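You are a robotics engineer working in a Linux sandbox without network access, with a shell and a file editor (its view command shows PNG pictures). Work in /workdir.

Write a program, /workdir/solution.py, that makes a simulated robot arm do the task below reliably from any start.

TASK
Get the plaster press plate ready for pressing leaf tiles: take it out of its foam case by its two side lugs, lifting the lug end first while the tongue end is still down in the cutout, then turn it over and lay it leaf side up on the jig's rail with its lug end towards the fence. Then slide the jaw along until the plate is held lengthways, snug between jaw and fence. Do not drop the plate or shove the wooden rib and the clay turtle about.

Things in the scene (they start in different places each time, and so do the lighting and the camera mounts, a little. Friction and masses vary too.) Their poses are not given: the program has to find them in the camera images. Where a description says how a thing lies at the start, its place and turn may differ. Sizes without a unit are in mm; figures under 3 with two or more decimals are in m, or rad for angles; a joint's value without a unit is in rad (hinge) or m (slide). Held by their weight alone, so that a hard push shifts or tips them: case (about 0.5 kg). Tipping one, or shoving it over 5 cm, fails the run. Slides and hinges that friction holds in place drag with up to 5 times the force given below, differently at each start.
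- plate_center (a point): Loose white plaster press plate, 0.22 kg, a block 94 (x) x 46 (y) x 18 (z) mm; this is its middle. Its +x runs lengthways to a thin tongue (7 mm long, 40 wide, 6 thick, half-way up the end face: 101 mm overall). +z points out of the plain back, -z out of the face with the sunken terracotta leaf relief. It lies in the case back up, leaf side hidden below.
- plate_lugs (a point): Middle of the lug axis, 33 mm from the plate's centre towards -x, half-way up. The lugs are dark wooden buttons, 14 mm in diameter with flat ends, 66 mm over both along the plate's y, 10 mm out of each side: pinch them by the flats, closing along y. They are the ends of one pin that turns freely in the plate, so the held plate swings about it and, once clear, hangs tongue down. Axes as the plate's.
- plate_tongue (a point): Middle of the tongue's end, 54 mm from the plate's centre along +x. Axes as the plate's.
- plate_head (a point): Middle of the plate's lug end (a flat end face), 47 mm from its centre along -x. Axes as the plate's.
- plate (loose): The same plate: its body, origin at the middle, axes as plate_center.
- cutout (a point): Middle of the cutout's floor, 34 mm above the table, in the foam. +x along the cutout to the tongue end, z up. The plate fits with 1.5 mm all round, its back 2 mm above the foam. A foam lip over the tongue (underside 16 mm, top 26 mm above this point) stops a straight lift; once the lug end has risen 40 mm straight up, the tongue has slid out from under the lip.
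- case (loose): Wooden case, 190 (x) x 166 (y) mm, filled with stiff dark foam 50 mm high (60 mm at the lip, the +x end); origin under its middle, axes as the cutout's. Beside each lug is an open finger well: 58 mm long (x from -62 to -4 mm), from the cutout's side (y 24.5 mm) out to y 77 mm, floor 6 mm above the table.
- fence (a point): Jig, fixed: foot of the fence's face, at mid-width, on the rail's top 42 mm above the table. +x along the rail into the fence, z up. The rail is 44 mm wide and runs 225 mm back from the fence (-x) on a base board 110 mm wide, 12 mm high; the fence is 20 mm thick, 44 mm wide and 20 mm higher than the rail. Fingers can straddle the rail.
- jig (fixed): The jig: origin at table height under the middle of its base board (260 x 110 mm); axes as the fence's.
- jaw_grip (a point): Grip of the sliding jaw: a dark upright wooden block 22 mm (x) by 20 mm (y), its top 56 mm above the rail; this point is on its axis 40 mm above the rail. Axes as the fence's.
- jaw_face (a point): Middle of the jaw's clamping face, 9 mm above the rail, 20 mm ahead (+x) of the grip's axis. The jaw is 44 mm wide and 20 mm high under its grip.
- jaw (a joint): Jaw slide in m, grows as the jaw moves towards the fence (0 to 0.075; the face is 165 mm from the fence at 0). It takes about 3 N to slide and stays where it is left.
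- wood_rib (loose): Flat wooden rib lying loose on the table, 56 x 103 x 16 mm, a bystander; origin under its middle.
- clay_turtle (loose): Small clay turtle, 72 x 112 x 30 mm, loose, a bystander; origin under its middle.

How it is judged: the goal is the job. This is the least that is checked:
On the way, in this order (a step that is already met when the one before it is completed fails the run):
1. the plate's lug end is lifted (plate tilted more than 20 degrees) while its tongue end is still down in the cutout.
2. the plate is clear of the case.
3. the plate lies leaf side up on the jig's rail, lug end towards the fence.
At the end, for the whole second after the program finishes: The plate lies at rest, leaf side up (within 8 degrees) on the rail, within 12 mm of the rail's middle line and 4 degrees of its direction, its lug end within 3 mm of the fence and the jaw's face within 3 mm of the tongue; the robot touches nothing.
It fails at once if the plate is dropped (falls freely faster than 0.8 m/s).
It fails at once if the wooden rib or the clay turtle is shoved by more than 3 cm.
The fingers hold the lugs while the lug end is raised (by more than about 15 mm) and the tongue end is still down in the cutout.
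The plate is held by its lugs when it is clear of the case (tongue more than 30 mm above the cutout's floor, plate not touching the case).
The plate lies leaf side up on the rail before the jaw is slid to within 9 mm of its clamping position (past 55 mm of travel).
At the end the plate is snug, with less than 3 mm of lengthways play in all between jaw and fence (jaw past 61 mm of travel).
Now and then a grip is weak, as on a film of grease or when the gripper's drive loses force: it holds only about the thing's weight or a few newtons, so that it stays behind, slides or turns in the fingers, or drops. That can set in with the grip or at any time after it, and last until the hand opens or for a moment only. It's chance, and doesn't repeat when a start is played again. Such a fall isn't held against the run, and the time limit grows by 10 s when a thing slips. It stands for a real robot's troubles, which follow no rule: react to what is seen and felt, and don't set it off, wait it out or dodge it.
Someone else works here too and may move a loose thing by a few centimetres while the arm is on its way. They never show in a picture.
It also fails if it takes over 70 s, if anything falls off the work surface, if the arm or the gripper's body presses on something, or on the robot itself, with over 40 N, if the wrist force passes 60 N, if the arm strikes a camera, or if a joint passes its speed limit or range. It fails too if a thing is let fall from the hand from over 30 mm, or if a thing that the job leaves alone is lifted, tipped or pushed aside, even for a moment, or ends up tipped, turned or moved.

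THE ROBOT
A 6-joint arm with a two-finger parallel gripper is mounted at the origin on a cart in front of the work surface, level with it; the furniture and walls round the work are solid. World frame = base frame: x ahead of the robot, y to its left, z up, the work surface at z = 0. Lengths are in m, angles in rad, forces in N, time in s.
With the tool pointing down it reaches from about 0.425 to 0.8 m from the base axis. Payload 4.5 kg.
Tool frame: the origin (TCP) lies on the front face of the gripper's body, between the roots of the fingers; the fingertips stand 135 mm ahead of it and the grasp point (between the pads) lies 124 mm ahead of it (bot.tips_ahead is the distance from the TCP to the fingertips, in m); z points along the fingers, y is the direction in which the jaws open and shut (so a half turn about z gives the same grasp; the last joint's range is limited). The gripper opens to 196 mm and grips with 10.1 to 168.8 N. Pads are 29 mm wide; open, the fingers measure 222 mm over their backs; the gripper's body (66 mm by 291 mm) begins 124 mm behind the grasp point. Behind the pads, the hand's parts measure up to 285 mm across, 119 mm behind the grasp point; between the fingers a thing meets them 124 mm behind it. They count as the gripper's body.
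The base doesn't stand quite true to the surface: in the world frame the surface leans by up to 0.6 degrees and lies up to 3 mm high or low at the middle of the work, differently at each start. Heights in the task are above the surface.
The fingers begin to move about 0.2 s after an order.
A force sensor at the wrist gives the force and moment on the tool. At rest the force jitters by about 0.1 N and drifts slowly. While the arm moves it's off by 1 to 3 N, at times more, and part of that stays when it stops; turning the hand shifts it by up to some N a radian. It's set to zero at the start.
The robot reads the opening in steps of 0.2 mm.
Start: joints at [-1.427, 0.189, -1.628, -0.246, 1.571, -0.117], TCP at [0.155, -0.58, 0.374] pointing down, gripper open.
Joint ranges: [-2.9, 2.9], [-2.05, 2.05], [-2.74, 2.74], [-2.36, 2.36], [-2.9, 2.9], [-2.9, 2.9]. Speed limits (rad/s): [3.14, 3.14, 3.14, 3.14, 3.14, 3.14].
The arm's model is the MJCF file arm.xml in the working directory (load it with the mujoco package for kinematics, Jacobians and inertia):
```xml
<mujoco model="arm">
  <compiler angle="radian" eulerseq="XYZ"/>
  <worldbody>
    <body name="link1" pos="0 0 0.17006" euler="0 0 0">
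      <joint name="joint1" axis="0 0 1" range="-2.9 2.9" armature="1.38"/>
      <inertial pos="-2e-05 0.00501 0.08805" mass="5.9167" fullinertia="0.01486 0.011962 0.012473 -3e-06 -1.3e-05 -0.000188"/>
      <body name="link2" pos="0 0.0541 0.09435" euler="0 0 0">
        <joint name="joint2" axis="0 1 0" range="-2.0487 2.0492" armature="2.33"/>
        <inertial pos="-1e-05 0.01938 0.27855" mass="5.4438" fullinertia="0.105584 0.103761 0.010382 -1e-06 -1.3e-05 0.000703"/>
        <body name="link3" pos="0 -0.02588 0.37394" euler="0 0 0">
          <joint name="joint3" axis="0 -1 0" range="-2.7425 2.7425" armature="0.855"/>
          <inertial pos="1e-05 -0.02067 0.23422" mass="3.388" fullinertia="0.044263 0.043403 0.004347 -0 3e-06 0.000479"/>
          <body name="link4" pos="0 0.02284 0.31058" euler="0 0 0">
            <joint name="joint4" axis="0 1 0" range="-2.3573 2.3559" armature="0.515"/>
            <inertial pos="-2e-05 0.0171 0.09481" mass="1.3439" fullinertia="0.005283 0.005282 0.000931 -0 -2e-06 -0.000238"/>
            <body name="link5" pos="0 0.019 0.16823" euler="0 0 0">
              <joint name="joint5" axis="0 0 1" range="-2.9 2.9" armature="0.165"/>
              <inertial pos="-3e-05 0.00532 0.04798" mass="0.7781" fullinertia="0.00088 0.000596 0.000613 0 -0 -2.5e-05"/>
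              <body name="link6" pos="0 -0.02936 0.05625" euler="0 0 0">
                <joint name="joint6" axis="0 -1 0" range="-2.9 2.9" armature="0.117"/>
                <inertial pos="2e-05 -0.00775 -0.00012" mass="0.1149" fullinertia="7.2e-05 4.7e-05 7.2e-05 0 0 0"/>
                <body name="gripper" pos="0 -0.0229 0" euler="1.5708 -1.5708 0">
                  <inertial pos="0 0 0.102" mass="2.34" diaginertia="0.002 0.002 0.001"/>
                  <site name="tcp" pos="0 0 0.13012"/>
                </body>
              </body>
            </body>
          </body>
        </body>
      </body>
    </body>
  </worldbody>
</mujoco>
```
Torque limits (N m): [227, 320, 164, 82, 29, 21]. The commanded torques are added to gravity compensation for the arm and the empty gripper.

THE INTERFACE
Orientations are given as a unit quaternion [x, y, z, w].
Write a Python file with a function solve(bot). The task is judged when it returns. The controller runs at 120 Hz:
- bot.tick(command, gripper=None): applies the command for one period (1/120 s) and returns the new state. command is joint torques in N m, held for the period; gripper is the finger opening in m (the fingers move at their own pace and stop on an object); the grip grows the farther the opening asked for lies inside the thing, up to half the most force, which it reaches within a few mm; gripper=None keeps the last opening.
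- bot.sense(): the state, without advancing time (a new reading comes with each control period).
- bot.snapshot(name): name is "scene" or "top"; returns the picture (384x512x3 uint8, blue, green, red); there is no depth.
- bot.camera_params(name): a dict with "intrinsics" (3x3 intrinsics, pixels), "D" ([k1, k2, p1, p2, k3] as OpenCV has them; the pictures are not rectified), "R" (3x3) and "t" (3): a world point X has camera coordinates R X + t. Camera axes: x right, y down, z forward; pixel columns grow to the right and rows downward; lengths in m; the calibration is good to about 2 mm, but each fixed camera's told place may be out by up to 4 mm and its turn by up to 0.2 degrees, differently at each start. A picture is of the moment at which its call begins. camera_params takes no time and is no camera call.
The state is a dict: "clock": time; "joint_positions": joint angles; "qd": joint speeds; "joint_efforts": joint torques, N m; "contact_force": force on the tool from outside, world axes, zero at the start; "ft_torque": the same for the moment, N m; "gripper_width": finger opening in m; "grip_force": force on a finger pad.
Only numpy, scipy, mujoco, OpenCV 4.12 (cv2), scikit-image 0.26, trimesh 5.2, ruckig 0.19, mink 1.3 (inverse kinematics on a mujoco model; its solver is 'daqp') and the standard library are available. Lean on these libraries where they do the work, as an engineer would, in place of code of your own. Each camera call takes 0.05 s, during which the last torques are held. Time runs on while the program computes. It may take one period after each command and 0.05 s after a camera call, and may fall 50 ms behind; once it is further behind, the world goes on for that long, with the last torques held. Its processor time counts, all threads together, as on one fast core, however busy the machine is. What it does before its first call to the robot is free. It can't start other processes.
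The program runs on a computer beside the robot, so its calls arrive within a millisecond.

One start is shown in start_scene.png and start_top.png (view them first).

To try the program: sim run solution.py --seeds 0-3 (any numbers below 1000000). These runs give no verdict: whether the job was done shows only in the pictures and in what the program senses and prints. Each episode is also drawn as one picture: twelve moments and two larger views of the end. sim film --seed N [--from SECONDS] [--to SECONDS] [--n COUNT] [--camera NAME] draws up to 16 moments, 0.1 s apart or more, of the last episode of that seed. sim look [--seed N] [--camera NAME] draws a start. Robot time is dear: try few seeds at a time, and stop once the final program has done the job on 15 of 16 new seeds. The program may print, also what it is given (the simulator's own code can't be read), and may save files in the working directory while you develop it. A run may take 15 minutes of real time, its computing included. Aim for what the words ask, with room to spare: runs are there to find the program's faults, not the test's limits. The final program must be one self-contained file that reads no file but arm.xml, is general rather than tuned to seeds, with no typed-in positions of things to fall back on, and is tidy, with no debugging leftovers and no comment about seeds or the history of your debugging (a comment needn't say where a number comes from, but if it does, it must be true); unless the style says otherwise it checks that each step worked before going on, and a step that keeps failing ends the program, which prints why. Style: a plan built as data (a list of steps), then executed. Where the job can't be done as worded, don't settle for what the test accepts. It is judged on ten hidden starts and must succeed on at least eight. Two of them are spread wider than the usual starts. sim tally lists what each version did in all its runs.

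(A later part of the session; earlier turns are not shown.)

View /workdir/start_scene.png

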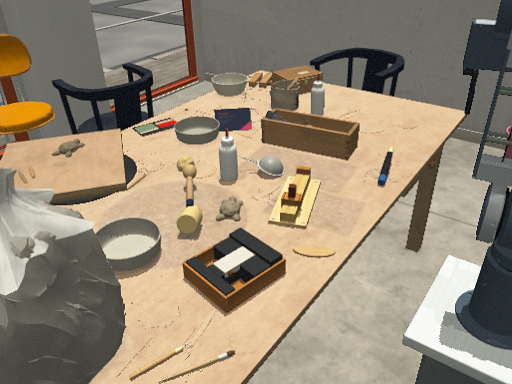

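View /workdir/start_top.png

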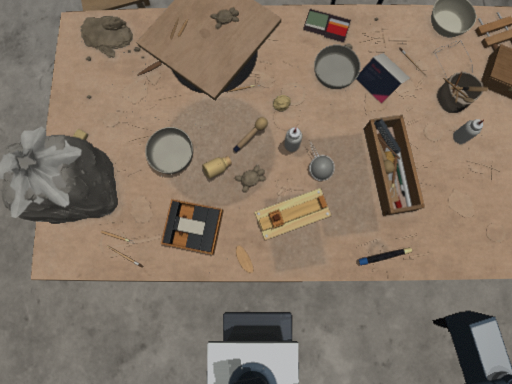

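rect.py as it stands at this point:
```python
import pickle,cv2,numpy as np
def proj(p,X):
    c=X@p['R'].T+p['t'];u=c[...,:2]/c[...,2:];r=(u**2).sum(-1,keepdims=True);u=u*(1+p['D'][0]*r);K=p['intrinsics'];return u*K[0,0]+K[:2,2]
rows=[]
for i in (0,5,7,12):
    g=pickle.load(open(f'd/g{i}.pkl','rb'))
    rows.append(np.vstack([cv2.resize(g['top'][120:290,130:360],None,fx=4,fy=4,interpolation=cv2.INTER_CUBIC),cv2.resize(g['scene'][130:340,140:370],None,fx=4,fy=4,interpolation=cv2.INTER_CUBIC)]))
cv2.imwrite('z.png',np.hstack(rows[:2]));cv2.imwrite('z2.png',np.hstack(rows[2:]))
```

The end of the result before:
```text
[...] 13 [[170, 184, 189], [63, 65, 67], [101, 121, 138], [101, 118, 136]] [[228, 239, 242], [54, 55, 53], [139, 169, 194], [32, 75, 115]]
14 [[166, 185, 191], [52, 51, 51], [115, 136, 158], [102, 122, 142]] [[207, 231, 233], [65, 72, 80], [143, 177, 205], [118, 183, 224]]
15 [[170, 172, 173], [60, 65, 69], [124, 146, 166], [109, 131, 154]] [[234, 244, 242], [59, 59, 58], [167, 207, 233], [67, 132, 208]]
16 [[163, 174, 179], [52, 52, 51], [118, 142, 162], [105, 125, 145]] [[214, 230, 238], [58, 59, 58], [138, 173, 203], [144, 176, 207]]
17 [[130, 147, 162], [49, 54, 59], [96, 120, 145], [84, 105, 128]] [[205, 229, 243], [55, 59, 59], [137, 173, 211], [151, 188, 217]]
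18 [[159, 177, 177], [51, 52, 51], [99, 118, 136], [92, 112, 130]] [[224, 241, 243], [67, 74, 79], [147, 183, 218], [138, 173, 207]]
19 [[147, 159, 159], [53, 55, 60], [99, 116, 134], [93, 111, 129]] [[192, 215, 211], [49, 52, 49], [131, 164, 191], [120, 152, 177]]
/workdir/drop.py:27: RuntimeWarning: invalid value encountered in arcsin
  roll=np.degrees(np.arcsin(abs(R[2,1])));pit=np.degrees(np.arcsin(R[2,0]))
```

```bash
cd /workdir; cat > solution.py <<'E'
"""Take the press plate out of its case, lay it leaf side up on the jig and clamp it.

The plate swings freely on its lugs, so the hand never has to turn over: lifted by the lugs the
plate hangs tongue down, and once the tongue stands on the rail, drawing the lugs towards the fence
lays it on its back. Things are found by fitting box models to both cameras' pictures; heights and
the end stops are found by touch. The steps are listed in PLAN at the end of the file.

Lengths are in m, except in the shape tables, which are in mm.
"""
import time
from collections import Counter, namedtuple
from itertools import product

import cv2
import mujoco
import numpy as np
from scipy.optimize import differential_evolution
from scipy.spatial.transform import Rotation

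MM = 1e-3
DT = 1 / 120
UP = np.array([0.0, 0.0, 1.0])

# Hand
GRASP_AHEAD = 0.124         # grasp point, ahead of the TCP
TIP_AHEAD = 0.011           # fingertips, ahead of the grasp point
WRIST_RANGE = 2.75          # usable range of the last joint
REACH = (0.40, 0.80)        # usable distance from the base axis
TRAVEL_HEIGHT = 0.205       # a plate hanging from here clears the jaw's grip

# Plate, along its own x
LUG_X, HEAD_X, TONGUE_X = -0.033, -0.047, 0.054
HANG = TONGUE_X - LUG_X
LUG_SPAN = 0.066
HALF_THICKNESS = 0.009
SEAT_HEIGHT = 0.043         # the plate's middle above the table while it is in the case

# Jig, in a frame on the table under the foot of the fence
RAIL_TOP = 0.042
JAW_OPEN = -0.165           # the jaw's face at the far end of its travel
JAW_SNUG = HEAD_X - TONGUE_X
JAW_ROOM = -0.138           # the plate can be laid down if the jaw's face is behind this
JAW_GRIP = np.array([-0.020, 0.0, 0.086])   # where to take hold, from the jaw's face
JAW_GRIP_WIDTH = 0.020

MAX_TRIES = 3


class StepFailed(Exception):
    """A step's check did not pass."""


def require(condition, reason):
    if not condition:
        raise StepFailed(reason)


# ------------------------------------------------------------------------------------- geometry

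def turn(yaw, roll=0.0):
    return Rotation.from_euler("ZX", [yaw, roll]).as_matrix()


def smoothstep(u):
    u = np.clip(u, 0, 1)
    return u ** 3 * (10 - 15 * u + 6 * u * u)


def grid(*axes):
    return np.array(list(product(*axes)), float)


class Frame:
    """A rigid pose. Calling it maps local points to the world."""

    def __init__(self, p, R):
        self.p, self.R = np.array(p, float), R

    def __call__(self, points):
        return np.asarray(points) @ self.R.T + self.p

    def __mul__(self, other):
        return Frame(self(other.p), self.R @ other.R)

    def local(self, points):
        return (np.asarray(points) - self.p) @ self.R

    def relative(self, other):
        return Frame(self.local(other.p), self.R.T @ other.R)

    def shifted(self, offset):
        return Frame(self(offset), self.R)

    @property
    def yaw(self):
        """Heading, taken from the y axis so that it also holds for a tilted or upturned plate."""
        return np.arctan2(-self.R[0, 1], self.R[1, 1])


class Shape:
    """Boxes (x0, x1, y0, y1, z0, z1), points along their edges, and spots that look light or dark."""

    def __init__(self, boxes, spacing=6, light=(), dark=()):
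        boxes = np.array(boxes, float).reshape(-1, 3, 2)
        self.lo, self.hi = boxes[..., 0] * MM, boxes[..., 1] * MM
        self.corners = [grid(*box) * MM for box in boxes]
        self.light, self.dark = (np.reshape(spots, (-1, 3)) * MM for spots in (light, dark))
        points, axes = [], []
        for box, axis in product(boxes, range(3)):
            ranges = list(box)
            ranges[axis] = np.linspace(*box[axis], int(np.ptp(box[axis]) / spacing) + 2)[1:-1]
            points.append(grid(*ranges).reshape(-1, 3) * MM)
            axes += [axis] * len(points[-1])
        self.points, self.axes = np.vstack(points), np.array(axes)

    def entry(self, eye, points):
        """Share of the way from the eye to each point at which the ray meets a box (inf: never)."""
        ray = (points - eye + 1e-9).T[:, None]
        a = (self.lo + 0.2 * MM - eye).T[:, :, None] / ray
        b = (self.hi - 0.2 * MM - eye).T[:, :, None] / ray
        near, far = np.minimum(a, b).max(0), np.maximum(a, b).min(0)
        return np.where(near < far, near, np.inf).min(0)

    def contains(self, points):
        return ((points[:, None] > self.lo) & (points[:, None] < self.hi)).all(2).any(1)


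CASE_BOXES = [(-95, 95, -83, -77, 0, 46), (-95, 95, 77, 83, 0, 46),         # walls
              (-95, -89, -77, 77, 0, 46), (89, 95, -77, 77, 0, 46),
              (-89, -62, -77, 77, 6, 50), (49, 89, -77, 77, 6, 60)]         # foam at the ends
EMPTY_CASE = Shape(CASE_BOXES + [(-4, 49, -77, -24.5, 6, 50), (-4, 49, 24.5, 77, 6, 50),
                                 (-62, 49, -24.5, 24.5, 6, 34)])
FULL_CASE = Shape(CASE_BOXES + [(-4, 49, -77, 77, 6, 50), (-47, 47, -23, 23, 34, 52)],
                  light=[(-35, 0, 52), (0, 0, 52), (35, 0, 52), (-28, -52, 6), (-28, 52, 6)],
                  dark=[*grid((-76, 25), (-52, 52), [50]), (68, 0, 60)])
JIG = Shape([(-230, 30, -55, 55, 0, 12), (-225, 20, -22, 22, 12, 42), (0, 20, -22, 22, 42, 62)],
            light=grid((-215, -100, -70, -40, -15), [0], [42]), dark=grid((10, -175), (-11, 11), [62]))
JAW = Shape([(-40, 0, -28, 28, 30, 62), (-31, -9, -10, 10, 62, 98)], spacing=3)
PLATE = Shape([(-47, 47, -23, 23, -9, 9), (47, 54, -20, 20, -3, 3)], spacing=3)
# The hand about its grasp point, z up: body and wrist, then the space that the fingers may take.
HAND = Shape([(-40, 40, -152, 152, 112, 260), (-60, 60, -60, 60, 260, 360),
              (-19, 19, -66, -44, -15, 112), (-19, 19, 44, 66, -15, 112)], spacing=100)


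def block_patches():
    """Centres and area vectors of small patches that tile the plate's block."""
    half, counts = PLATE.hi[0], np.array([11, 6, 3])
    centres, areas = [], []
    for axis, side in product(range(3), (-1, 1)):
        ranges = [h * ((2 * np.arange(n) + 1) / n - 1) for h, n in zip(half, counts)]
        ranges[axis] = [side * half[axis]]
        centres.append(grid(*ranges))
        area = np.delete(2 * half / counts, axis).prod()
        areas.append(np.tile(side * area * np.eye(3)[axis], (len(centres[-1]), 1)))
    return np.vstack(centres), np.vstack(areas)


# --------------------------------------------------------------------------------------- vision

def sample(image, pixels, interpolation=cv2.INTER_LINEAR):
    pixels = np.asarray(pixels, np.float32)
    return cv2.remap(image, pixels[..., 0], pixels[..., 1], interpolation,
                     borderMode=cv2.BORDER_REPLICATE)


def gradients(image):
    image = cv2.GaussianBlur(image, (0, 0), 0.6)
    return cv2.Scharr(image, -1, 1, 0, scale=1 / 32), cv2.Scharr(image, -1, 0, 1, scale=1 / 32)


class Camera:
    """A fixed camera and its latest picture. `shift` (pixels) corrects its told pose."""

    def __init__(self, params):
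        self.K, self.D, self.R, self.t = (np.array(params[k]) for k in ("intrinsics", "D", "R", "t"))
        self.eye = -self.R.T @ self.t
        self.shift = np.zeros(2)
        self.bgr = self.lab = self.du = self.dv = self.clear = None
        self.plaster_bgr = self.lookalikes = None

    def load(self, picture):
        self.bgr = picture.astype(np.float32) / 255
        self.lab = cv2.multiply(cv2.cvtColor(self.bgr, cv2.COLOR_BGR2Lab), (1, 1.5, 1.5, 0))
        self.du, self.dv = gradients(self.lab)
        self.clear = np.ones(picture.shape[:2], np.float32)

    def project(self, points):
        c = points @ self.R.T + self.t
        u = c[..., :2] / c[..., 2:]
        r2 = u[..., :1] ** 2 + u[..., 1:] ** 2
        u = u * (1 + r2 * (self.D[0] + r2 * (self.D[1] + r2 * self.D[4])))
        return u * self.K.diagonal()[:2] + self.K[:2, 2] + self.shift

    def rays(self, pixels):
        u = cv2.undistortPoints((np.reshape(pixels, (-1, 1, 2)) - self.shift), self.K, self.D)[:, 0]
        rays = np.c_[u, np.ones(len(u))] @ self.R
        return rays / np.linalg.norm(rays, axis=1, keepdims=True)

    def blank(self, image, shape, frame):
        """Set to zero the part of `image` that a shape covers."""
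        for corners in shape.corners:
            hull = cv2.convexHull(self.project(frame(corners)).round().astype(np.int32))
            cv2.fillConvexPoly(image, hull, 0)

    def edges(self, shape, frame, others=()):
        """A shape's visible edge points: in the world, in the picture, and the edges' normals there."""
        points = frame(shape.points)
        seen = sample(self.clear, self.project(points)[None])[0] > 0.5
        for solid, pose in ((shape, frame), *others):
            seen &= solid.entry(pose.local(self.eye), pose.local(points)) > 1
        points = points[seen]
        pixels = self.project(points)
        along = self.project(points + MM * frame.R.T[shape.axes[seen]]) - pixels
        return points, pixels, along[:, ::-1] * [1, -1] / np.linalg.norm(along, axis=1, keepdims=True)

    def contrast(self, pixels, normals, offsets):
        """Colour gradient across each edge point, at each of the offsets from it."""
        at = pixels[:, None] + offsets
        du, dv = (sample(d, at, cv2.INTER_CUBIC) for d in (self.du, self.dv))
        return np.linalg.norm(du * normals[:, None, :1] + dv * normals[:, None, 1:], axis=2)

    def match(self, shape, frame, reach, others=()):
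        """Edge points, normals, and the distance to and strength of the best picture edge nearby."""
        points, pixels, normals = self.edges(shape, frame, others)
        if not len(points):
            return points, normals, np.zeros(0), np.zeros(0)
        steps = np.arange(-reach, reach + 0.01, 0.25)
        g = self.contrast(pixels, normals, steps[:, None] * normals[:, None])
        mid, steps = g[:, 1:-1], steps[1:-1]
        peaks = (mid >= g[:, :-2]) & (mid > g[:, 2:])
        strength = peaks * mid ** 2 / (mid ** 2 + 9) * np.exp(-(steps / reach) ** 2)
        return points, normals, steps[strength.argmax(1)], strength.max(1)

    def agreement(self, shape, frame, others=()):
        """Share of a shape's visible edges that the picture bears out."""
        _, _, distance, strength = self.match(shape, frame, 1.5, others)
        return (strength * np.exp(-(distance / 0.7) ** 2)).sum() / max(len(distance), 1)

    def plaster(self):
        """How much each pixel looks like the plate's plaster, from 0 to 1."""
        def tint(b, g, r):
            return (r - b) / (r + b + 1e-3)
        b, g, r = cv2.split(self.bgr)
        warmer = tint(b, g, r) - np.float32(tint(*self.plaster_bgr))
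        bright = g / np.float32(self.plaster_bgr[1])
        likeness = np.clip((0.085 - warmer) / 0.04, 0, 1) * np.clip((bright - 0.36) / 0.12, 0, 1)
        return likeness * (warmer > -0.15)

    def learn_plaster(self, plate, case):
        """Note the plate's colour, and where other things look like it."""
        back = plate(grid(np.linspace(-0.035, 0.035, 8), (-0.012, 0, 0.012), [HALF_THICKNESS]))
        self.plaster_bgr = np.median(sample(self.bgr, self.project(back)[None])[0], axis=0)
        self.lookalikes = cv2.dilate(cv2.medianBlur(self.plaster(), 3), np.ones((3, 3)))
        self.blank(self.lookalikes, FULL_CASE, case)


class Vision:
    """Finds the case, jig, jaw and plate. `idle` is called often, to keep the arm controlled."""

    WORK_AREA = ((0.62, 0.0, 0.0), (0.27, 0.58))        # middle and half size of the searched table
    MIN_AGREEMENT = 0.33

    def __init__(self, top, scene, idle):
        self.top, self.scene, self.idle = top, scene, idle
        self.both = (top, scene)

    def search(self, camera, shape, middle, half_size, yaws, cell=0.005, tones=1.0):
        """Slide an upright shape over the table; returns the best pose for each yaw, best first."""
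        pad = int(np.linalg.norm(shape.points[:, :2], axis=1).max() / cell) + 2
        nx, ny = (2 * int(h / cell) + 1 for h in half_size)
        xs, ys = (c + (np.arange(n + 2 * pad) - n // 2 - pad) * cell for c, n in zip(middle, (nx, ny)))
        plane = np.dstack([*np.meshgrid(xs, ys, indexing="ij"), np.full((len(xs), len(ys)), middle[2])])
        level = np.flatnonzero(shape.axes < 2)[::2]
        points, axes = shape.points[level], shape.axes[level]
        cos2, sin2, lightness = {}, {}, {}
        for z in np.unique(np.r_[points[:, 2], shape.light[:, 2], shape.dark[:, 2]]):
            pixels = camera.project(plane + z * UP)
            self.idle()
            layer = sample(camera.lab, pixels)
            dy, dx = gradients(layer)
            xx, yy, xy = (np.einsum("ijk,ijk->ij", a, b) for a, b in ((dx, dx), (dy, dy), (dx, dy)))
            weight = sample(camera.clear, pixels) / (xx + yy + 9)
            cos2[z], sin2[z], lightness[z] = (yy - xx) * weight, -2 * xy * weight, layer[..., 0] / 100
            self.idle()

        def total(offsets, layers):
            out = np.zeros((nx, ny), np.float32)
            for z, (i, j) in zip(offsets[:, 2], np.round(offsets[:, :2] / cell).astype(int) + pad):
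                out += layers[z][i:i + nx, j:j + ny]
            self.idle()
            return out

        found = []
        for yaw in yaws:
            R = turn(yaw)
            seen = shape.entry(Frame(middle, R).local(camera.eye), points) > 1
            along = {z: cos2[z] * float(np.cos(2 * yaw)) + sin2[z] * float(np.sin(2 * yaw)) for z in cos2}
            score = (total(points[seen & (axes == 0)] @ R.T, along)
                     - total(points[seen & (axes == 1)] @ R.T, along)) / int(seen.sum())
            if tones:
                score += tones * (total(shape.light @ R.T, lightness) / len(shape.light)
                                  - total(shape.dark @ R.T, lightness) / len(shape.dark))
            i, j = np.unravel_index(score.argmax(), score.shape)
            found.append((score[i, j], Frame(plane[i + pad, j + pad], R)))
        return [frame for _, frame in sorted(found, key=lambda f: -f[0])]

    def refine(self, cameras, shape, frame, height_sd=1e-5, tilt_sd=1e-5, shift_sd=None, others=()):
        """Fit a pose to the pictures' edges. With `shift_sd`, the cameras' shifts are fitted too."""
        start = frame
        free = cameras if shift_sd else ()
        spread = np.r_[1, 1, height_sd, tilt_sd, tilt_sd, 10, [shift_sd] * (2 * len(free))]
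        for reach in (2.5, 2.5, 2, 2, 1.5, 1.5):
            turned = Rotation.from_matrix(frame.R @ start.R.T).as_rotvec()
            rows = [np.diag(1 / spread)]
            errors = [-np.concatenate([frame.p - start.p, turned, *(c.shift for c in free)]) / spread]
            for i, camera in enumerate(cameras):
                points, normals, distance, strength = camera.match(shape, frame, reach, others)
                pixels = camera.project(points)
                J = np.zeros((len(points), len(spread)))
                for k, motion in enumerate([*np.eye(3), *(np.cross(a, points - frame.p) for a in np.eye(3))]):
                    J[:, k] = ((camera.project(points + 1e-4 * motion) - pixels) * normals).sum(1) / 1e-4
                if free:
                    J[:, 6 + 2 * i:8 + 2 * i] = normals
                weight = np.sqrt(strength / (1 + (3 * distance / reach) ** 2))
                rows.append(J * weight[:, None])
                errors.append(distance * weight)
                self.idle()
            step = np.linalg.lstsq(np.vstack(rows), np.concatenate(errors), rcond=None)[0]
            frame = Frame(frame.p + step[:3], Rotation.from_rotvec(step[3:6]).as_matrix() @ frame.R)
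            for camera, change in zip(free, step[6:].reshape(-1, 2)):
                camera.shift = camera.shift + change
        return frame

    def register(self, shape, frame):
        """Fit a roughly known pose while letting both cameras' told poses be a little off."""
        for camera in self.both:
            camera.shift = np.zeros(2)
        frame = self.refine([self.top], shape, frame)
        _, pixels, normals = self.scene.edges(shape, frame)
        shifts, scores = grid(range(-6, 7), range(-6, 7)), []
        for some in np.split(shifts, 13):
            scores.extend(np.sqrt(self.scene.contrast(pixels, normals, some)).mean(0))
            self.idle()
        self.scene.shift = shifts[np.argmax(scores)]
        return self.refine(self.both, shape, frame, height_sd=0.003, shift_sd=1.2)

    def agreement(self, shape, frame, others=()):
        self.idle()
        return np.mean([camera.agreement(shape, frame, others) for camera in self.both])

    def survey(self):
        """Poses of the case and the jig, searched for over the whole work area."""
        yaws = np.radians(np.arange(0, 360, 4))
        case = self.register(FULL_CASE, self.search(self.top, FULL_CASE, *self.WORK_AREA, yaws)[0])
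        require(self.agreement(FULL_CASE, case) > self.MIN_AGREEMENT, "the case was not found")

        # The jig's board looks much the same from either end; its jaw and fence tell the ends apart.
        guess = self.search(self.top, JIG, *self.WORK_AREA, yaws)[0]
        rivals = [self.refine(self.both, JIG, f, height_sd=0.005)
                  for f in (guess, guess * Frame([-0.2, 0, 0], turn(np.pi)))]
        jig = max(rivals, key=lambda f: self.agreement(JIG, f) + self.jaw(f, JAW_ROOM + 0.02)[1])
        case_shifts = [camera.shift for camera in self.both]
        jig = self.register(JIG, Frame(jig.p * [1, 1, 0], jig.R))
        require(self.agreement(JIG, jig) > self.MIN_AGREEMENT, "the jig was not found")

        for camera, shift in zip(self.both, case_shifts):
            camera.shift = (camera.shift + shift) / 2
        return [self.refine(self.both, s, f, height_sd=0.003) for s, f in ((FULL_CASE, case), (JIG, jig))]

    def jaw(self, jig, up_to=JAW_OPEN + 0.078, others=()):
        """Place of the jaw's face along the rail, and how well the pictures agree with it."""
        others = [(JIG, jig), *others]

        def score(x):
            return self.agreement(JAW, jig.shifted([x, 0, 0]), others)
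        rough = max(np.arange(JAW_OPEN - 0.003, up_to, 0.002), key=score)
        best = max(rough + np.arange(-2, 3) * 0.5 * MM, key=score)
        return best, score(best)

    def track(self, cameras, shape, frame):
        """Pose of an upright thing that may have been moved by some centimetres."""
        yaws = frame.yaw + np.radians(np.arange(-21, 22, 3))
        guess = self.search(cameras[0], shape, frame.p, (0.07, 0.07), yaws, cell=0.003, tones=0)[0]
        poses = [self.refine(cameras, shape, f) for f in (frame, guess)]
        scores = [np.mean([camera.agreement(shape, f) for camera in cameras]) for f in poses]
        require(max(scores) > self.MIN_AGREEMENT, "the case is not where it was")
        return poses[np.argmax(scores)]

    def plate(self, fixtures):
        """Pose of the plate, however it lies. `fixtures` are (shape, pose) pairs that may hide it."""
        raw, filled = [], []
        for camera in self.both:
            raw.append(camera.plaster() * (1 - camera.lookalikes))
            self.idle()
            solid = cv2.morphologyEx(raw[-1], cv2.MORPH_CLOSE, np.ones((5, 5)))
            filled.append(cv2.GaussianBlur(cv2.morphologyEx(solid, cv2.MORPH_OPEN, np.ones((3, 3))), (0, 0), 0.7))
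            self.idle()
        count, _, stats, centres = cv2.connectedComponentsWithStats((filled[0] > 0.5).astype(np.uint8))
        require(count > 1 and stats[1:, cv2.CC_STAT_AREA].max() > 30, "the plate is not to be seen")
        ray = self.top.rays(centres[1 + stats[1:, cv2.CC_STAT_AREA].argmax()])[0]
        block = self.fit_block(ray, filled, fixtures)

        # The block is symmetric: the lugs and tongue tell its ends apart, the leaf its faces.
        ends = [self.refine(self.both, PLATE, f, height_sd=0.01, tilt_sd=0.2, others=fixtures)
                for f in (block * Frame([0, 0, 0], turn(a)).shifted([-0.002, 0, 0]) for a in (0, np.pi))]
        plate = max(ends, key=lambda f: self.agreement(PLATE, f, fixtures) + self.lug_evidence(f, fixtures))
        if self.leaf_evidence(plate, raw, fixtures) < 0:
            plate = plate * Frame([0, 0, 0], turn(0, np.pi))
        return plate

    def fit_block(self, ray, masks, fixtures):
        """The pose near a ray of the top camera at which the block covers most plaster in both views."""
        def on_ray(z):
            return self.top.eye + np.multiply.outer((z - self.top.eye[2]) / ray[2], ray)

        depths = []
        for camera, mask in zip(self.both, masks):
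            u, v = camera.project(on_ray(0.05)).astype(int)
            depth = np.full(mask.shape, np.inf, np.float32)
            columns = np.clip(np.arange(u - 45, u + 45), 0, mask.shape[1] - 1)
            for rows in np.split(np.clip(np.arange(v - 50, v + 50), 0, mask.shape[0] - 1), 5):
                pixels = np.dstack(np.meshgrid(columns, rows)).reshape(-1, 2)
                ends = camera.eye + camera.rays(pixels)
                depth[pixels[:, 1], pixels[:, 0]] = np.min(
                    [s.entry(f.local(camera.eye), f.local(ends)) for s, f in fixtures], axis=0)
                self.idle()
            depths.append(depth)
        centres, areas = block_patches()

        def poses(x):
            return (on_ray(x[2]) + np.c_[x[0], x[1], 0 * x[2]],
                    Rotation.from_euler("ZYX", x[3:].T).as_matrix())

        def cost(x):
            p, R = poses(x)
            points = centres @ R.transpose(0, 2, 1) + p[:, None]
            total = np.maximum(-0.003 - points[..., 2].min(1), 0) * 0.2
            for camera, mask, depth in zip(self.both, masks, depths):
                sight = camera.eye - p
                distance = np.linalg.norm(sight, axis=1, keepdims=True)
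                sight = np.einsum("ni,nij->nj", sight / distance, R)
                pixels = camera.project(points)
                seen = sample(depth, pixels, cv2.INTER_NEAREST) > distance - sight @ centres.T - 0.003
                gain = np.where(seen, 2 * sample(mask, pixels) - 0.9, -0.05)
                total -= (np.maximum(sight @ areas.T, 0) * gain).sum(1)
                self.idle()
            return total

        bounds = [(-0.03, 0.03), (-0.03, 0.03), (0.0, 0.11), (-2.0, 2.0), (-1.7, 1.7), (-1.8, 1.8)]
        fits = [differential_evolution(cost, bounds, popsize=12, maxiter=45, tol=0.005, recombination=0.9,
                                       polish=False, vectorized=True, updating="deferred", seed=k)
                for k in range(3)]
        p, R = poses(min(fits, key=lambda fit: fit.fun).x[:, None])
        return Frame(p[0], R[0])

    @staticmethod
    def in_sight(camera, plate, points, fixtures):
        """Pixels of those of the plate's points that nothing hides."""
        points = plate(points)
        seen = np.all([s.entry(f.local(camera.eye), f.local(points)) > 1
                       for s, f in ((PLATE, plate), *fixtures)], axis=0)
        return camera.project(points[seen])

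    def lug_evidence(self, plate, fixtures):
        """Mean likeness to dark brown wood of the places where the lugs would be."""
        spots = grid(LUG_X + np.array([-0.003, 0, 0.003]), (-0.031, -0.028, 0.028, 0.031), (-0.003, 0.003))
        likeness = []
        for camera in self.both:
            pixels = self.in_sight(camera, plate, spots, fixtures)
            if len(pixels):
                b, g, r = (sample(camera.bgr, pixels[None])[0] / camera.plaster_bgr).T
                likeness.extend(np.clip((r / (b + 0.02) - 1.2) / 0.5, 0, 1) * np.clip((0.42 - g) / 0.15, 0, 1))
        return np.mean(likeness) if likeness else 0.0

    def leaf_evidence(self, plate, masks, fixtures):
        """Positive if the pictures show the leaf on the -z face, or the plain back on the +z face."""
        evidence = 0.0
        for camera, mask in zip(self.both, masks):
            facing = plate.R[:, 2] @ (camera.eye - plate.p) / np.linalg.norm(camera.eye - plate.p)
            strip = grid(np.linspace(-0.025, 0.025, 11), (-0.005, 0, 0.005), [np.sign(facing) * HALF_THICKNESS])
            pixels = self.in_sight(camera, plate, strip, fixtures)
            if len(pixels):
                evidence += facing * abs(facing) * (sample(mask, pixels[None]) - 0.6).sum()
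        return evidence


# ------------------------------------------------------------------------------------------ arm

class Arm:
    """Moves the grasp point. A hand pose is (x, y, z, yaw, roll); with no roll it points down."""

    def __init__(self, bot, model):
        self.bot, self.model, self.data = bot, model, mujoco.MjData(model)
        # The joints are springy, so only the motors' own inertia can be counted on for damping.
        self.damping = 75 * model.dof_armature
        self.integral = np.zeros(6)
        self.opening = None
        self.force = np.zeros(3)
        self.read(bot.sense())
        self.target = np.r_[self.p, np.arctan2(self.R[1, 0], self.R[0, 0]), 0]
        self.speed = np.zeros(5)
        self.home = self.target.copy()
        self.last_tick = time.process_time()

    def read(self, state):
        self.state = state
        self.data.qpos[:], self.data.qvel[:] = state["joint_positions"], state["qd"]
        mujoco.mj_forward(self.model, self.data)
        self.R = self.data.site_xmat[0].reshape(3, 3).copy()
        self.p = self.data.site_xpos[0] + GRASP_AHEAD * self.R[:, 2]
        self.force = self.force + 0.3 * (state["contact_force"] - self.force)

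    @property
    def frame(self):
        """The hand's frame at the grasp point, with z up the fingers."""
        return Frame(self.p, turn(*self.target[3:]))

    def tick(self, target, integrate=True):
        model, data = self.model, self.data
        J, J_dot = np.zeros((2, 6, 6))
        mujoco.mj_jac(model, data, J[:3], J[3:], self.p, model.site_bodyid[0])
        mujoco.mj_jacDot(model, data, J_dot[:3], J_dot[3:], self.p, model.site_bodyid[0])
        R = turn(*self.target[3:]) * [1, -1, -1]
        error = np.r_[self.target[:3] - self.p, cv2.Rodrigues(R @ self.R.T)[0].ravel()]
        speed = (target - self.target) / DT
        acceleration = np.clip((speed - self.speed) / DT, -3, 3)
        twist, twist_rate = (np.r_[v[:3], v[3] * UP + v[4] * R[:, 0]] for v in (speed, acceleration))
        dq, qd, qdd = np.linalg.solve(J, np.c_[error, twist, twist_rate - J_dot @ data.qvel]).T
        if integrate:
            self.integral = np.clip(self.integral + 6 * dq * DT, -0.01, 0.01)
        torque = np.zeros(6)
        mujoco.mj_mulM(model, data, torque, qdd.copy())
        torque += data.qfrc_bias + self.damping * (qd - data.qvel + 20 * (dq + self.integral))
        self.target, self.speed = np.array(target), speed
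        state = self.bot.tick(torque, self.opening)
        self.last_tick = time.process_time()
        self.read(state)

    def wait(self, duration, integrate=True):
        for _ in range(round(duration / DT)):
            self.tick(self.target, integrate)

    def idle(self):
        """Keep the arm under control during a long computation."""
        if time.process_time() - self.last_tick > 0.6 * DT:
            self.tick(self.target)

    def brake(self):
        speed = self.speed
        ticks = int(max(np.linalg.norm(speed[:3]) / 2.5, abs(speed[3]) / 6) / DT) + 2
        for share in np.linspace(1, 0, ticks)[1:]:
            self.tick(self.target + share * speed * DT, integrate=False)

    def follow(self, path, duration, stop=None):
        """Run along path(0..1). Returns False if `stop` ended the move early."""
        for u in smoothstep(np.linspace(0, 1, int(duration / DT) + 1)[1:]):
            self.tick(path(u))
            if stop and stop():
                self.brake()
                return False
        return True

    def line(self, p, stop=None, acceleration=1.2):
        start, offset = self.target, np.r_[p - self.target[:3], 0, 0]
        duration = max(0.15, np.sqrt(5.8 * np.linalg.norm(offset) / acceleration))
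        return self.follow(lambda u: start + u * offset, duration, stop)

    def rise(self, stop=None):
        return self.line(np.r_[self.target[:2], max(self.target[2], TRAVEL_HEIGHT)], stop)

    def swing(self, goal, stop=None, acceleration=2.0):
        """Travel round the base to a hand pose."""
        a, b = (np.r_[np.hypot(*p[:2]), np.arctan2(p[1], p[0]), p[2:]] for p in (self.target, goal))
        dr, bearing, dz, yaw, roll = b - a
        length = np.linalg.norm([dr, max(a[0], b[0]) * bearing, dz])
        angle = max(abs(bearing), abs(yaw - bearing), 3 * abs(roll))
        duration = max(0.3, np.sqrt(5.8 * length / acceleration), 1.05 * angle, np.sqrt(1.5 * angle))

        def path(u):
            r, theta, *rest = a + u * (b - a)
            return np.array([r * np.cos(theta), r * np.sin(theta), *rest])
        return self.follow(path, duration, stop)

    def pushed(self, limit):
        """A stop condition: the wrist force has changed by `limit` since now."""
        before = self.force
        return lambda: np.linalg.norm(self.force - before) > limit

    def give_way(self, before):
        """A small step along the jaws' axis that eases a sideways force."""
        side = self.frame.R[:, 1]
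        force = (self.force - before) @ side
        return np.r_[side, 0, 0] * np.clip(0.002 * (force - np.clip(force, -1, 1)), -0.02, 0.02) * DT

    def advance(self, direction, distance, speed, stop, yielding=False):
        """Move steadily until `stop` (returns True) or for the whole distance (returns False)."""
        before, gone, v = self.force, 0.0, 0.0
        while distance - gone > 1e-5:
            v = min(speed, v + 0.25 * DT, np.sqrt(0.5 * (distance - gone)))
            gone += v * DT
            target = self.target + np.r_[direction * v * DT, 0, 0]
            self.tick(target + self.give_way(before) if yielding else target, integrate=not yielding)
            if stop():
                self.brake()
                return True
        return False

    def touch(self, direction, distance, speed, threshold):
        """Advance until something is felt, then take the pressure off. Returns whether it was."""
        self.wait(0.1)
        history = [self.force] * 36

        def felt():
            # Contact is told from the sensor's wandering by how quickly it builds up.
            history.append(self.force)
            return max((history[-36] - self.force) @ direction,
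                       (history[0] - self.force) @ direction - 4) > threshold
        if not self.advance(direction, distance, speed, felt):
            return False
        self.line(self.target[:3] + direction * ((self.p - self.target[:3]) @ direction))
        return True

    def open(self, width):
        self.opening = width
        for _ in range(round(1.5 / DT)):
            self.tick(self.target, integrate=False)
            if abs(self.state["gripper_width"] - width) < 0.003:
                break

    def close_on(self, width):
        """Close gently on a thing of known width, centring the hand on it."""
        self.wait(0.1)
        before = self.force
        for self.opening in np.r_[np.linspace(width + 0.014, width - 0.008, 75), [width - 0.008] * 36]:
            self.tick(self.target + self.give_way(before))

    def holds(self, width):
        return abs(self.state["gripper_width"] - width) < 0.005

    def yaw_options(self, heading, p):
        """(Hand yaw, wrist angle) pairs that face along `heading` at p, within the wrist's range."""
        bearing = np.arctan2(p[1], p[0])
        return [(yaw, bearing - yaw) for yaw in heading + 2 * np.pi * np.arange(-2, 3)
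                if abs(bearing - yaw) < WRIST_RANGE]


# ------------------------------------------------------------------------------------------ job

class Job:
    """What is known about the scene, and the steps that the plan is made of."""

    def __init__(self, bot, model):
        self.bot, self.arm = bot, Arm(bot, model)
        self.cameras = {name: Camera(bot.camera_params(name)) for name in ("top", "scene")}
        self.vision = Vision(self.cameras["top"], self.cameras["scene"], self.arm.idle)
        self.case = self.jig = self.plate = self.jaw = None
        self.disturbed = False      # whether anything may have moved since the last full look
        self.grasp = None           # hand pose at the lugs
        self.lay_yaw = None         # hand yaw that turns the hanging plate's back to the fence
        self.hand_ahead = 0.0       # how far the grasp point is ahead of the lugs when laying

    # What is known

    def fixtures(self):
        return [(EMPTY_CASE, self.case), (JIG, self.jig), (JAW, self.jig.shifted([self.jaw, 0, 0]))]

    def plate_faults(self, off_middle, off_line, off_fence):
        """The ways in which the plate, as last seen, does not lie properly on the rail."""
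        pose = self.jig.relative(self.plate)
        faults = {"not leaf side up": pose.R[2, 2] > -np.cos(np.radians(10)),
                  "not on the rail": abs(pose.p[2] - RAIL_TOP - HALF_THICKNESS) > 0.007,
                  "off the rail's middle": abs(pose.p[1]) > off_middle,
                  "not in line with the rail": pose.R[0, 0] > 0 or abs(pose.yaw) > np.radians(off_line),
                  "not at the fence": abs(pose([HEAD_X, 0, 0])[0]) > off_fence}
        return [fault for fault, present in faults.items() if present]

    def plate_astray(self):
        return bool(self.plate_faults(0.009, 6, 0.02))

    def plate_seated(self):
        pose = self.case.relative(self.plate)
        return np.linalg.norm(pose.p - SEAT_HEIGHT * UP) < 0.006 and min(pose.R.diagonal()) > 0.99

    def jaw_in_the_way(self):
        return self.plate_astray() and self.jaw > JAW_ROOM

    def view_outdated(self):
        return self.disturbed

    def plate_lost(self):
        return not self.arm.holds(LUG_SPAN)

    # Looking

    def photograph(self, *names):
        self.arm.wait(0.2)
        for name in names:
            self.cameras[name].load(self.bot.snapshot(name))
            self.arm.read(self.bot.sense())
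            self.arm.wait(0.05)

    def survey(self):
        self.arm.wait(0.2)
        self.photograph("top", "scene")
        self.case, self.jig = self.vision.survey()
        self.jaw, _ = self.vision.jaw(self.jig, JAW_ROOM + 0.02)
        self.plate = self.case.shifted(SEAT_HEIGHT * UP)
        for camera in self.cameras.values():
            camera.learn_plaster(self.plate, self.case)
            self.arm.idle()

    def look(self):
        """Get out of the cameras' way and find everything that can move."""
        arm = self.arm
        if not self.plate_lost():
            self.put_down()
        arm.rise()
        arm.swing(arm.home)
        self.photograph("top", "scene")
        self.case = self.vision.track(self.vision.both, EMPTY_CASE, self.case)
        self.jaw, _ = self.vision.jaw(self.jig)
        self.plate = self.vision.plate(self.fixtures())
        self.disturbed = False
        if self.plate_seated():
            self.plate = self.case.shifted(SEAT_HEIGHT * UP)

    def check_laid(self):
        self.look()
        faults = self.plate_faults(0.009, 6, 0.02)
        require(not faults, "the plate is " + ", ".join(faults))

    def check_clamped(self):
        self.look()
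        faults = self.plate_faults(0.011, 4, 0.004)
        require(not faults, "the plate is " + ", ".join(faults))
        require(abs(self.jaw - JAW_SNUG) < 0.004, "the jaw is not against the tongue")

    # Handling the plate

    def plan_grasp(self):
        """Choose the hand's pose and opening at the lugs, clear of the case and jig; returns the opening."""
        lugs, heading = self.plate([LUG_X, 0, 0]), self.plate.yaw
        lean = np.arcsin(self.plate.R[2, 1])
        require(abs(lean) < np.radians(40), "the plate lies on its side, where its lugs can't be pinched")
        require(REACH[0] < np.hypot(*lugs[:2]) < REACH[1], "the lugs are out of reach")
        lean = np.clip(lean, -0.4, 0.4) if abs(lean) > 0.1 else 0.0
        frame = Frame(lugs, turn(heading, lean))

        def cost(choice):
            ahead, opening = choice
            total = 3 * abs(ahead) + 0.097 - opening
            for margin in (0.0, 0.003, 0.006):
                across = opening / 2 + np.linspace(-margin, 0.013 + margin, 3)
                fingers = frame(grid(ahead + np.linspace(-1, 1, 5) * (0.0145 + margin), np.r_[across, -across],
                                     (-0.005, 0.005, 0.02, 0.045)))
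                total += sum(0.1 * s.contains(f.local(fingers)).any() for s, f in self.fixtures())
                self.arm.idle()
            return total
        ahead, opening = min(product((0, -0.004, 0.004, -0.008, 0.008, -0.012, 0.012), (0.097, 0.086, 0.078)),
                             key=cost)

        # Either way round grasps the lugs; take the one that turns the wrist least.
        wrist, options = self.arm.data.qpos[5], []
        for half_turn in (0, np.pi):
            for (yaw, first), (lay_yaw, second) in product(
                    self.arm.yaw_options(heading + half_turn, lugs),
                    self.arm.yaw_options(self.jig.yaw + half_turn, self.jig([-0.07, 0, 0]))):
                options.append((abs(first - wrist) + 2 * abs(second - first), yaw, lay_yaw, np.cos(half_turn)))
        require(options, "the wrist can't turn far enough")
        _, yaw, self.lay_yaw, sense = min(options)
        self.grasp = np.r_[frame([ahead, 0, -0.004]), yaw, sense * lean]
        self.hand_ahead = ahead
        return opening

    def above_grasp(self, distance):
        return self.grasp + np.r_[distance * turn(*self.grasp[3:])[:, 2], 0, 0]

    def reach_for_lugs(self):
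        """Hover over the lugs, following the case if it has been moved meanwhile."""
        arm, scene = self.arm, self.cameras["scene"]
        arm.opening = self.plan_grasp()
        self.disturbed = True
        hover = self.above_grasp(0.075)
        arm.rise()
        arm.swing(np.r_[hover[:2], TRAVEL_HEIGHT, hover[3:]])
        for _ in range(MAX_TRIES):
            arm.swing(self.above_grasp(0.075))
            if not self.plate_seated():
                return
            self.photograph("scene")
            scene.blank(scene.clear, HAND, arm.frame)
            case = self.vision.track([scene], FULL_CASE, self.case)
            marks = FULL_CASE.corners[-1]
            if np.abs(case(marks) - self.case(marks)).max() < 0.003:
                return
            print("the case has been moved; following it")
            self.case, self.plate = case, case.shifted(SEAT_HEIGHT * UP)
            arm.opening = self.plan_grasp()
        raise StepFailed("the case keeps moving")

    def pinch_lugs(self):
        arm = self.arm
        down = -arm.frame.R[:, 2]
        if arm.touch(down, (self.grasp[:3] - arm.target[:3]) @ down, 0.06, 6):
            # Beside a plate that lies on a flat surface the fingertips land early, which will do.
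            require((self.grasp[:3] - arm.p) @ down < TIP_AHEAD + 0.002, "the fingers hit something on the way down")
            arm.line(arm.target[:3] - 0.001 * down)
        opening = arm.opening
        for _ in range(2):
            arm.close_on(LUG_SPAN)
            if arm.holds(LUG_SPAN) and arm.state["grip_force"] > 30:
                return
            arm.open(opening)
        raise StepFailed("the fingers got no firm hold on the lugs")

    def lift_plate(self):
        """Raise the lug end straight up until the tongue is out from under the lip, then on until it hangs."""
        arm, start = self.arm, self.arm.target
        to_tongue = self.plate([TONGUE_X, 0, 0]) - self.plate([LUG_X, 0, 0])
        height = min(max(to_tongue[2] + HANG + 0.003, 0.03), TRAVEL_HEIGHT + 0.02 - start[2])
        snagged = arm.pushed(15)

        def path(u):
            # Moving in over the tongue spares it most of its slide, so the plate hardly swings.
            late = smoothstep(2 * u - 1)
            return start + np.r_[0.4 * late * to_tongue[:2], u * height, 0, -late * start[4]]
        lifted = arm.follow(path, 0.6 + 16 * height, lambda: self.plate_lost() or snagged())
        lifted = lifted and arm.rise(lambda: self.plate_lost() or snagged())
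        require(not self.plate_lost(), "the plate slipped out of the fingers")
        require(lifted, "the plate is caught on something")

    def carry_plate(self):
        """Bring the plate to hang just over the rail, a little ahead of the jaw."""
        arm = self.arm
        x = min(self.jaw + 0.024, -HANG - 0.034)
        spot = self.jig([max(x, self.jaw + 0.018) + self.hand_ahead, 0, RAIL_TOP + HANG + 0.016])
        arm.swing(np.r_[spot[:2], TRAVEL_HEIGHT, self.lay_yaw, 0], self.plate_lost, acceleration=1.0)
        require(not self.plate_lost(), "the plate slipped out of the fingers")
        bumped = arm.pushed(10)
        lowered = arm.line(spot, lambda: self.plate_lost() or bumped(), acceleration=0.6)
        require(not self.plate_lost(), "the plate slipped out of the fingers")
        require(lowered, "the plate met something above the rail")

    def recline(self, direction, length):
        """Lower the lugs in an arc about the standing tongue, drawing them `length` along."""
        arm, start = self.arm, self.arm.target
        jammed = arm.pushed(15)

        def path(u):
            sin, cos = np.cos(u * np.pi / 2), np.sin(u * np.pi / 2)
            # The plate stands on the tongue's edge at first, then on the edge of its block.
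            height = max(HANG * sin + 0.003 * cos, (HANG - 0.007) * sin + HALF_THICKNESS * cos)
            along = HANG * cos + (length - HANG) * u
            return start + np.r_[along * direction + (height - HANG + 0.002 * u) * UP, 0, 0]
        return arm.follow(path, 2.2, lambda: self.plate_lost() or jammed())

    def lay_plate(self):
        arm, along = self.arm, self.jig.R[:, 0]
        # A weak grip yields before the rail is felt, but by the end of this move the tongue is on it.
        arm.touch(-UP, 0.026, 0.02, 3)
        require(not self.plate_lost(), "the plate slipped out of the fingers")
        reclined = self.recline(along, -0.024 + self.hand_ahead - self.jig.local(arm.target[:3])[0])
        require(not self.plate_lost(), "the plate slipped out of the fingers")
        require(reclined, "the plate jammed while being laid down")

    def set_against_fence(self):
        arm, along = self.arm, self.jig.R[:, 0]
        at_fence = arm.touch(along, 0.02, 0.02, 4)
        arm.line(arm.target[:3] - 0.001 * along)
        on_rail = arm.touch(-UP, 0.012, 0.015, 3)
        arm.open(LUG_SPAN + 0.03)
        require(at_fence, "the fence was not felt")
        require(on_rail, "the rail was not felt under the lug end")

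    def put_down(self):
        """Lay a plate that is still in the hand on whatever is below it, and let go."""
        arm = self.arm
        if arm.touch(-UP, arm.target[2] - TIP_AHEAD, 0.03, 3):
            heading = arm.target[3] - self.lay_yaw + self.jig.yaw
            self.recline(turn(heading)[:, 0], HANG)
        arm.open(LUG_SPAN + 0.02)

    # Handling the jaw

    def slide_jaw(self, goal):
        """Slide the jaw's face towards `goal`; returns whether a firm stop was met on the way."""
        arm = self.arm
        self.disturbed = True
        grip = self.jig(JAW_GRIP + [self.jaw, 0, 0])
        yaws = [option for a in (0, np.pi) for option in arm.yaw_options(self.jig.yaw + a, grip)]
        yaw, _ = min(yaws, key=lambda option: abs(option[1] - arm.data.qpos[5]))
        arm.opening = JAW_GRIP_WIDTH + 0.03
        arm.swing(np.r_[grip[:2], TRAVEL_HEIGHT - 0.03, yaw, 0])
        arm.line(grip + 0.04 * UP)
        require(not arm.touch(-UP, 0.04, 0.06, 6), "the fingers hit something beside the jaw's grip")
        arm.close_on(JAW_GRIP_WIDTH)
        held = arm.holds(JAW_GRIP_WIDTH)
        direction, before = np.sign(goal - self.jaw) * self.jig.R[:, 0], arm.force
        start = arm.p

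        def stopped():
            return (before - arm.force) @ direction > 26
        if held:
            arm.advance(direction, abs(goal - self.jaw), 0.028,
                        lambda: stopped() or not arm.holds(JAW_GRIP_WIDTH), yielding=True)
        held, firm = arm.holds(JAW_GRIP_WIDTH), (before - arm.force) @ direction > 20
        self.jaw += (arm.p - start) @ self.jig.R[:, 0]
        arm.open(JAW_GRIP_WIDTH + 0.03)
        require(held, "the fingers lost the jaw's grip")
        return firm

    def open_jaw(self):
        self.slide_jaw(JAW_OPEN + 0.005)
        require(self.jaw < JAW_ROOM, "the jaw won't open")

    def close_jaw(self):
        require(self.slide_jaw(JAW_SNUG + 0.018), "the jaw met no firm stop")


# ----------------------------------------------------------------------------------------- plan

# A step runs if `when` is None or true of the job; if it fails, the plan resumes at `fallback`.
Step = namedtuple("Step", "name action when fallback", defaults=(None, "look again"))

PLAN = [
    Step("find the case and the jig", Job.survey, fallback="find the case and the jig"),
    Step("look again", Job.look, Job.view_outdated),
    Step("make room on the rail", Job.open_jaw, Job.jaw_in_the_way),
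    Step("reach for the lugs", Job.reach_for_lugs, Job.plate_astray),
    Step("pinch the lugs", Job.pinch_lugs, Job.plate_astray),
    Step("lift the plate, lug end first", Job.lift_plate, Job.plate_astray),
    Step("carry it to the rail", Job.carry_plate, Job.plate_astray),
    Step("lay it on its back", Job.lay_plate, Job.plate_astray),
    Step("set it against the fence", Job.set_against_fence, Job.plate_astray),
    Step("check how it lies", Job.check_laid, Job.view_outdated),
    Step("slide the jaw up to it", Job.close_jaw),
    Step("check that it is clamped", Job.check_clamped),
]


def execute(plan, job):
    names = [step.name for step in plan]
    failures, index = Counter(), 0
    while index < len(plan):
        step = plan[index]
        index += 1
        if step.when and not step.when(job):
            continue
        try:
            step.action(job)
        except StepFailed as reason:
            failures[step.name] += 1
            print(f"{job.arm.state['clock']:.1f} s: '{step.name}' failed: {reason}")
            if failures[step.name] == MAX_TRIES:
                print(f"Giving up: '{step.name}' has failed {MAX_TRIES} times.")
                return
            index = names.index(step.fallback)
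    print(f"{job.arm.state['clock']:.1f} s: the plate lies leaf side up, clamped between jaw and fence.")


def solve(bot):
    cv2.setNumThreads(1)
    model = mujoco.MjModel.from_xml_path("arm.xml")
    model.opt.gravity[:] = 0        # the robot compensates for gravity itself
    execute(PLAN, Job(bot, model))
E
cat > tv.py <<'E'
import pickle,time,numpy as np,cv2
from solution import *
cv2.setNumThreads(1)
class T:
    def __init__(s): s.t=time.process_time();s.mx=0
    def __call__(s): n=time.process_time();s.mx=max(s.mx,n-s.t);s.t=n
def setup(g):
    cams=[Camera(g[n+'_p']) for n in('top','scene')]
    for c,n in zip(cams,('top','scene')): c.load(g[n])
    v=Vision(*cams,T());case,jig=v.survey();jaw,sc=v.jaw(jig,JAW_ROOM+.02)
    for c in cams:c.learn_plaster(case.shifted(SEAT_HEIGHT*UP),case)
    return v,case,jig,jaw,sc
def fx(case,jig,jaw): return [(EMPTY_CASE,case),(JIG,jig),(JAW,jig.shifted([jaw,0,0]))]
def desc(p): return (p.p*1e3).round(1),Rotation.from_matrix(p.R).as_euler('ZYX',degrees=True).round(1)
if __name__=="__main__":
  np.set_printoptions(suppress=True,linewidth=200)
  for i in range(20):
    g=pickle.load(open(f'd/g{i}.pkl','rb'));t=time.process_time()
    v,case,jig,jaw,sc=setup(g);t1=time.process_time()
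    pl=v.plate(fx(case,jig,jaw))
    print(i,(case.p*1e3).round(1),(jig.p*1e3).round(1),round(np.degrees(jig.yaw),1),round(jaw*1e3),np.round([v.agreement(FULL_CASE,case),v.agreement(JIG,jig),sc,t1-t,time.process_time()-t1,v.idle.mx],2),*desc(case.relative(pl)))
  L,S=pickle.load(open('log0.pkl','rb'));v,case,jig,jaw,sc=setup(S[0])
  for c,n in zip(v.both,('top','scene')): c.load(S[-1][n])
  print(desc(case.relative(v.track(v.both,EMPTY_CASE,case))));jaw=v.jaw(jig);print(jaw,desc(jig.relative(v.plate(fx(case,jig,jaw[0])))))
  v.scene.load(S[1]['scene']);v.scene.blank(v.scene.clear,HAND,case.shifted([-.033,0,.09]))
  rng=np.random.default_rng(0)
  for k in range(8):
    f=v.track([v.scene],FULL_CASE,case*Frame([*rng.uniform(-.04,.04,2),0],turn(rng.uniform(-.25,.25))));print(desc(case.relative(f)),v.scene.agreement(FULL_CASE,f))
E
python tv.py
```

```text
Traceback (most recent call last):
  File "/workdir/tv.py", line 19, in <module>
    v,case,jig,jaw,sc=setup(g);t1=time.process_time()
                      ~~~~~^^^
  File "/workdir/tv.py", line 10, in setup
    v=Vision(*cams,T());case,jig=v.survey();jaw,sc=v.jaw(jig,JAW_ROOM+.02)
                                 ~~~~~~~~^^
  File "/workdir/solution.py", line 354, in survey
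    case = self.register(FULL_CASE, self.search(self.top, FULL_CASE, *self.WORK_AREA, yaws)[0])
                                    ~~~~~~~~~~~^^^^^^^^^^^^^^^^^^^^^^^^^^^^^^^^^^^^^^^^^^^^
  File "/workdir/solution.py", line 299, in search
    - total(points[seen & (axes == 1)] @ R.T, along)) / int(seen.sum())
      ~~~~~^^^^^^^^^^^^^^^^^^^^^^^^^^^^^^^^^^^^^^^^^
  File "/workdir/solution.py", line 289, in total
    out += layers[z][i:i + nx, j:j + ny]
           ~~~~~~^^^
KeyError: np.float64(0.005999999999999999)
```

```bash
cd /workdir; python - <<'E'
s=open('solution.py').read()
s=s.replace('''def total(offsets, layers):''','''def total(spots, R, layers):''').replace('''zip(offsets[:, 2], np.round(offsets[:, :2] / cell)''','''zip(spots[:, 2], np.round(spots @ R[:2].T / cell)''')
s=s.replace("0)] @ R.T, along","0)], R, along").replace("1)] @ R.T, along","1)], R, along").replace("light @ R.T,","light, R,").replace("dark @ R.T,","dark, R,")
open('solution.py','w').write(s)
E
python tv.py
```

```text
Traceback (most recent call last):
  File "/workdir/tv.py", line 19, in <module>
    v,case,jig,jaw,sc=setup(g);t1=time.process_time()
                      ~~~~~^^^
  File "/workdir/tv.py", line 10, in setup
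    v=Vision(*cams,T());case,jig=v.survey();jaw,sc=v.jaw(jig,JAW_ROOM+.02)
                                 ~~~~~~~~^^
  File "/workdir/solution.py", line 364, in survey
    require(self.agreement(JIG, jig) > self.MIN_AGREEMENT, "the jig was not found")
    ~~~~~~~^^^^^^^^^^^^^^^^^^^^^^^^^^^^^^^^^^^^^^^^^^^^^^^^^^^^^^^^^^^^^^^^^^^^^^^^
  File "/workdir/solution.py", line 55, in require
    raise StepFailed(reason)
solution.StepFailed: the jig was not found
```

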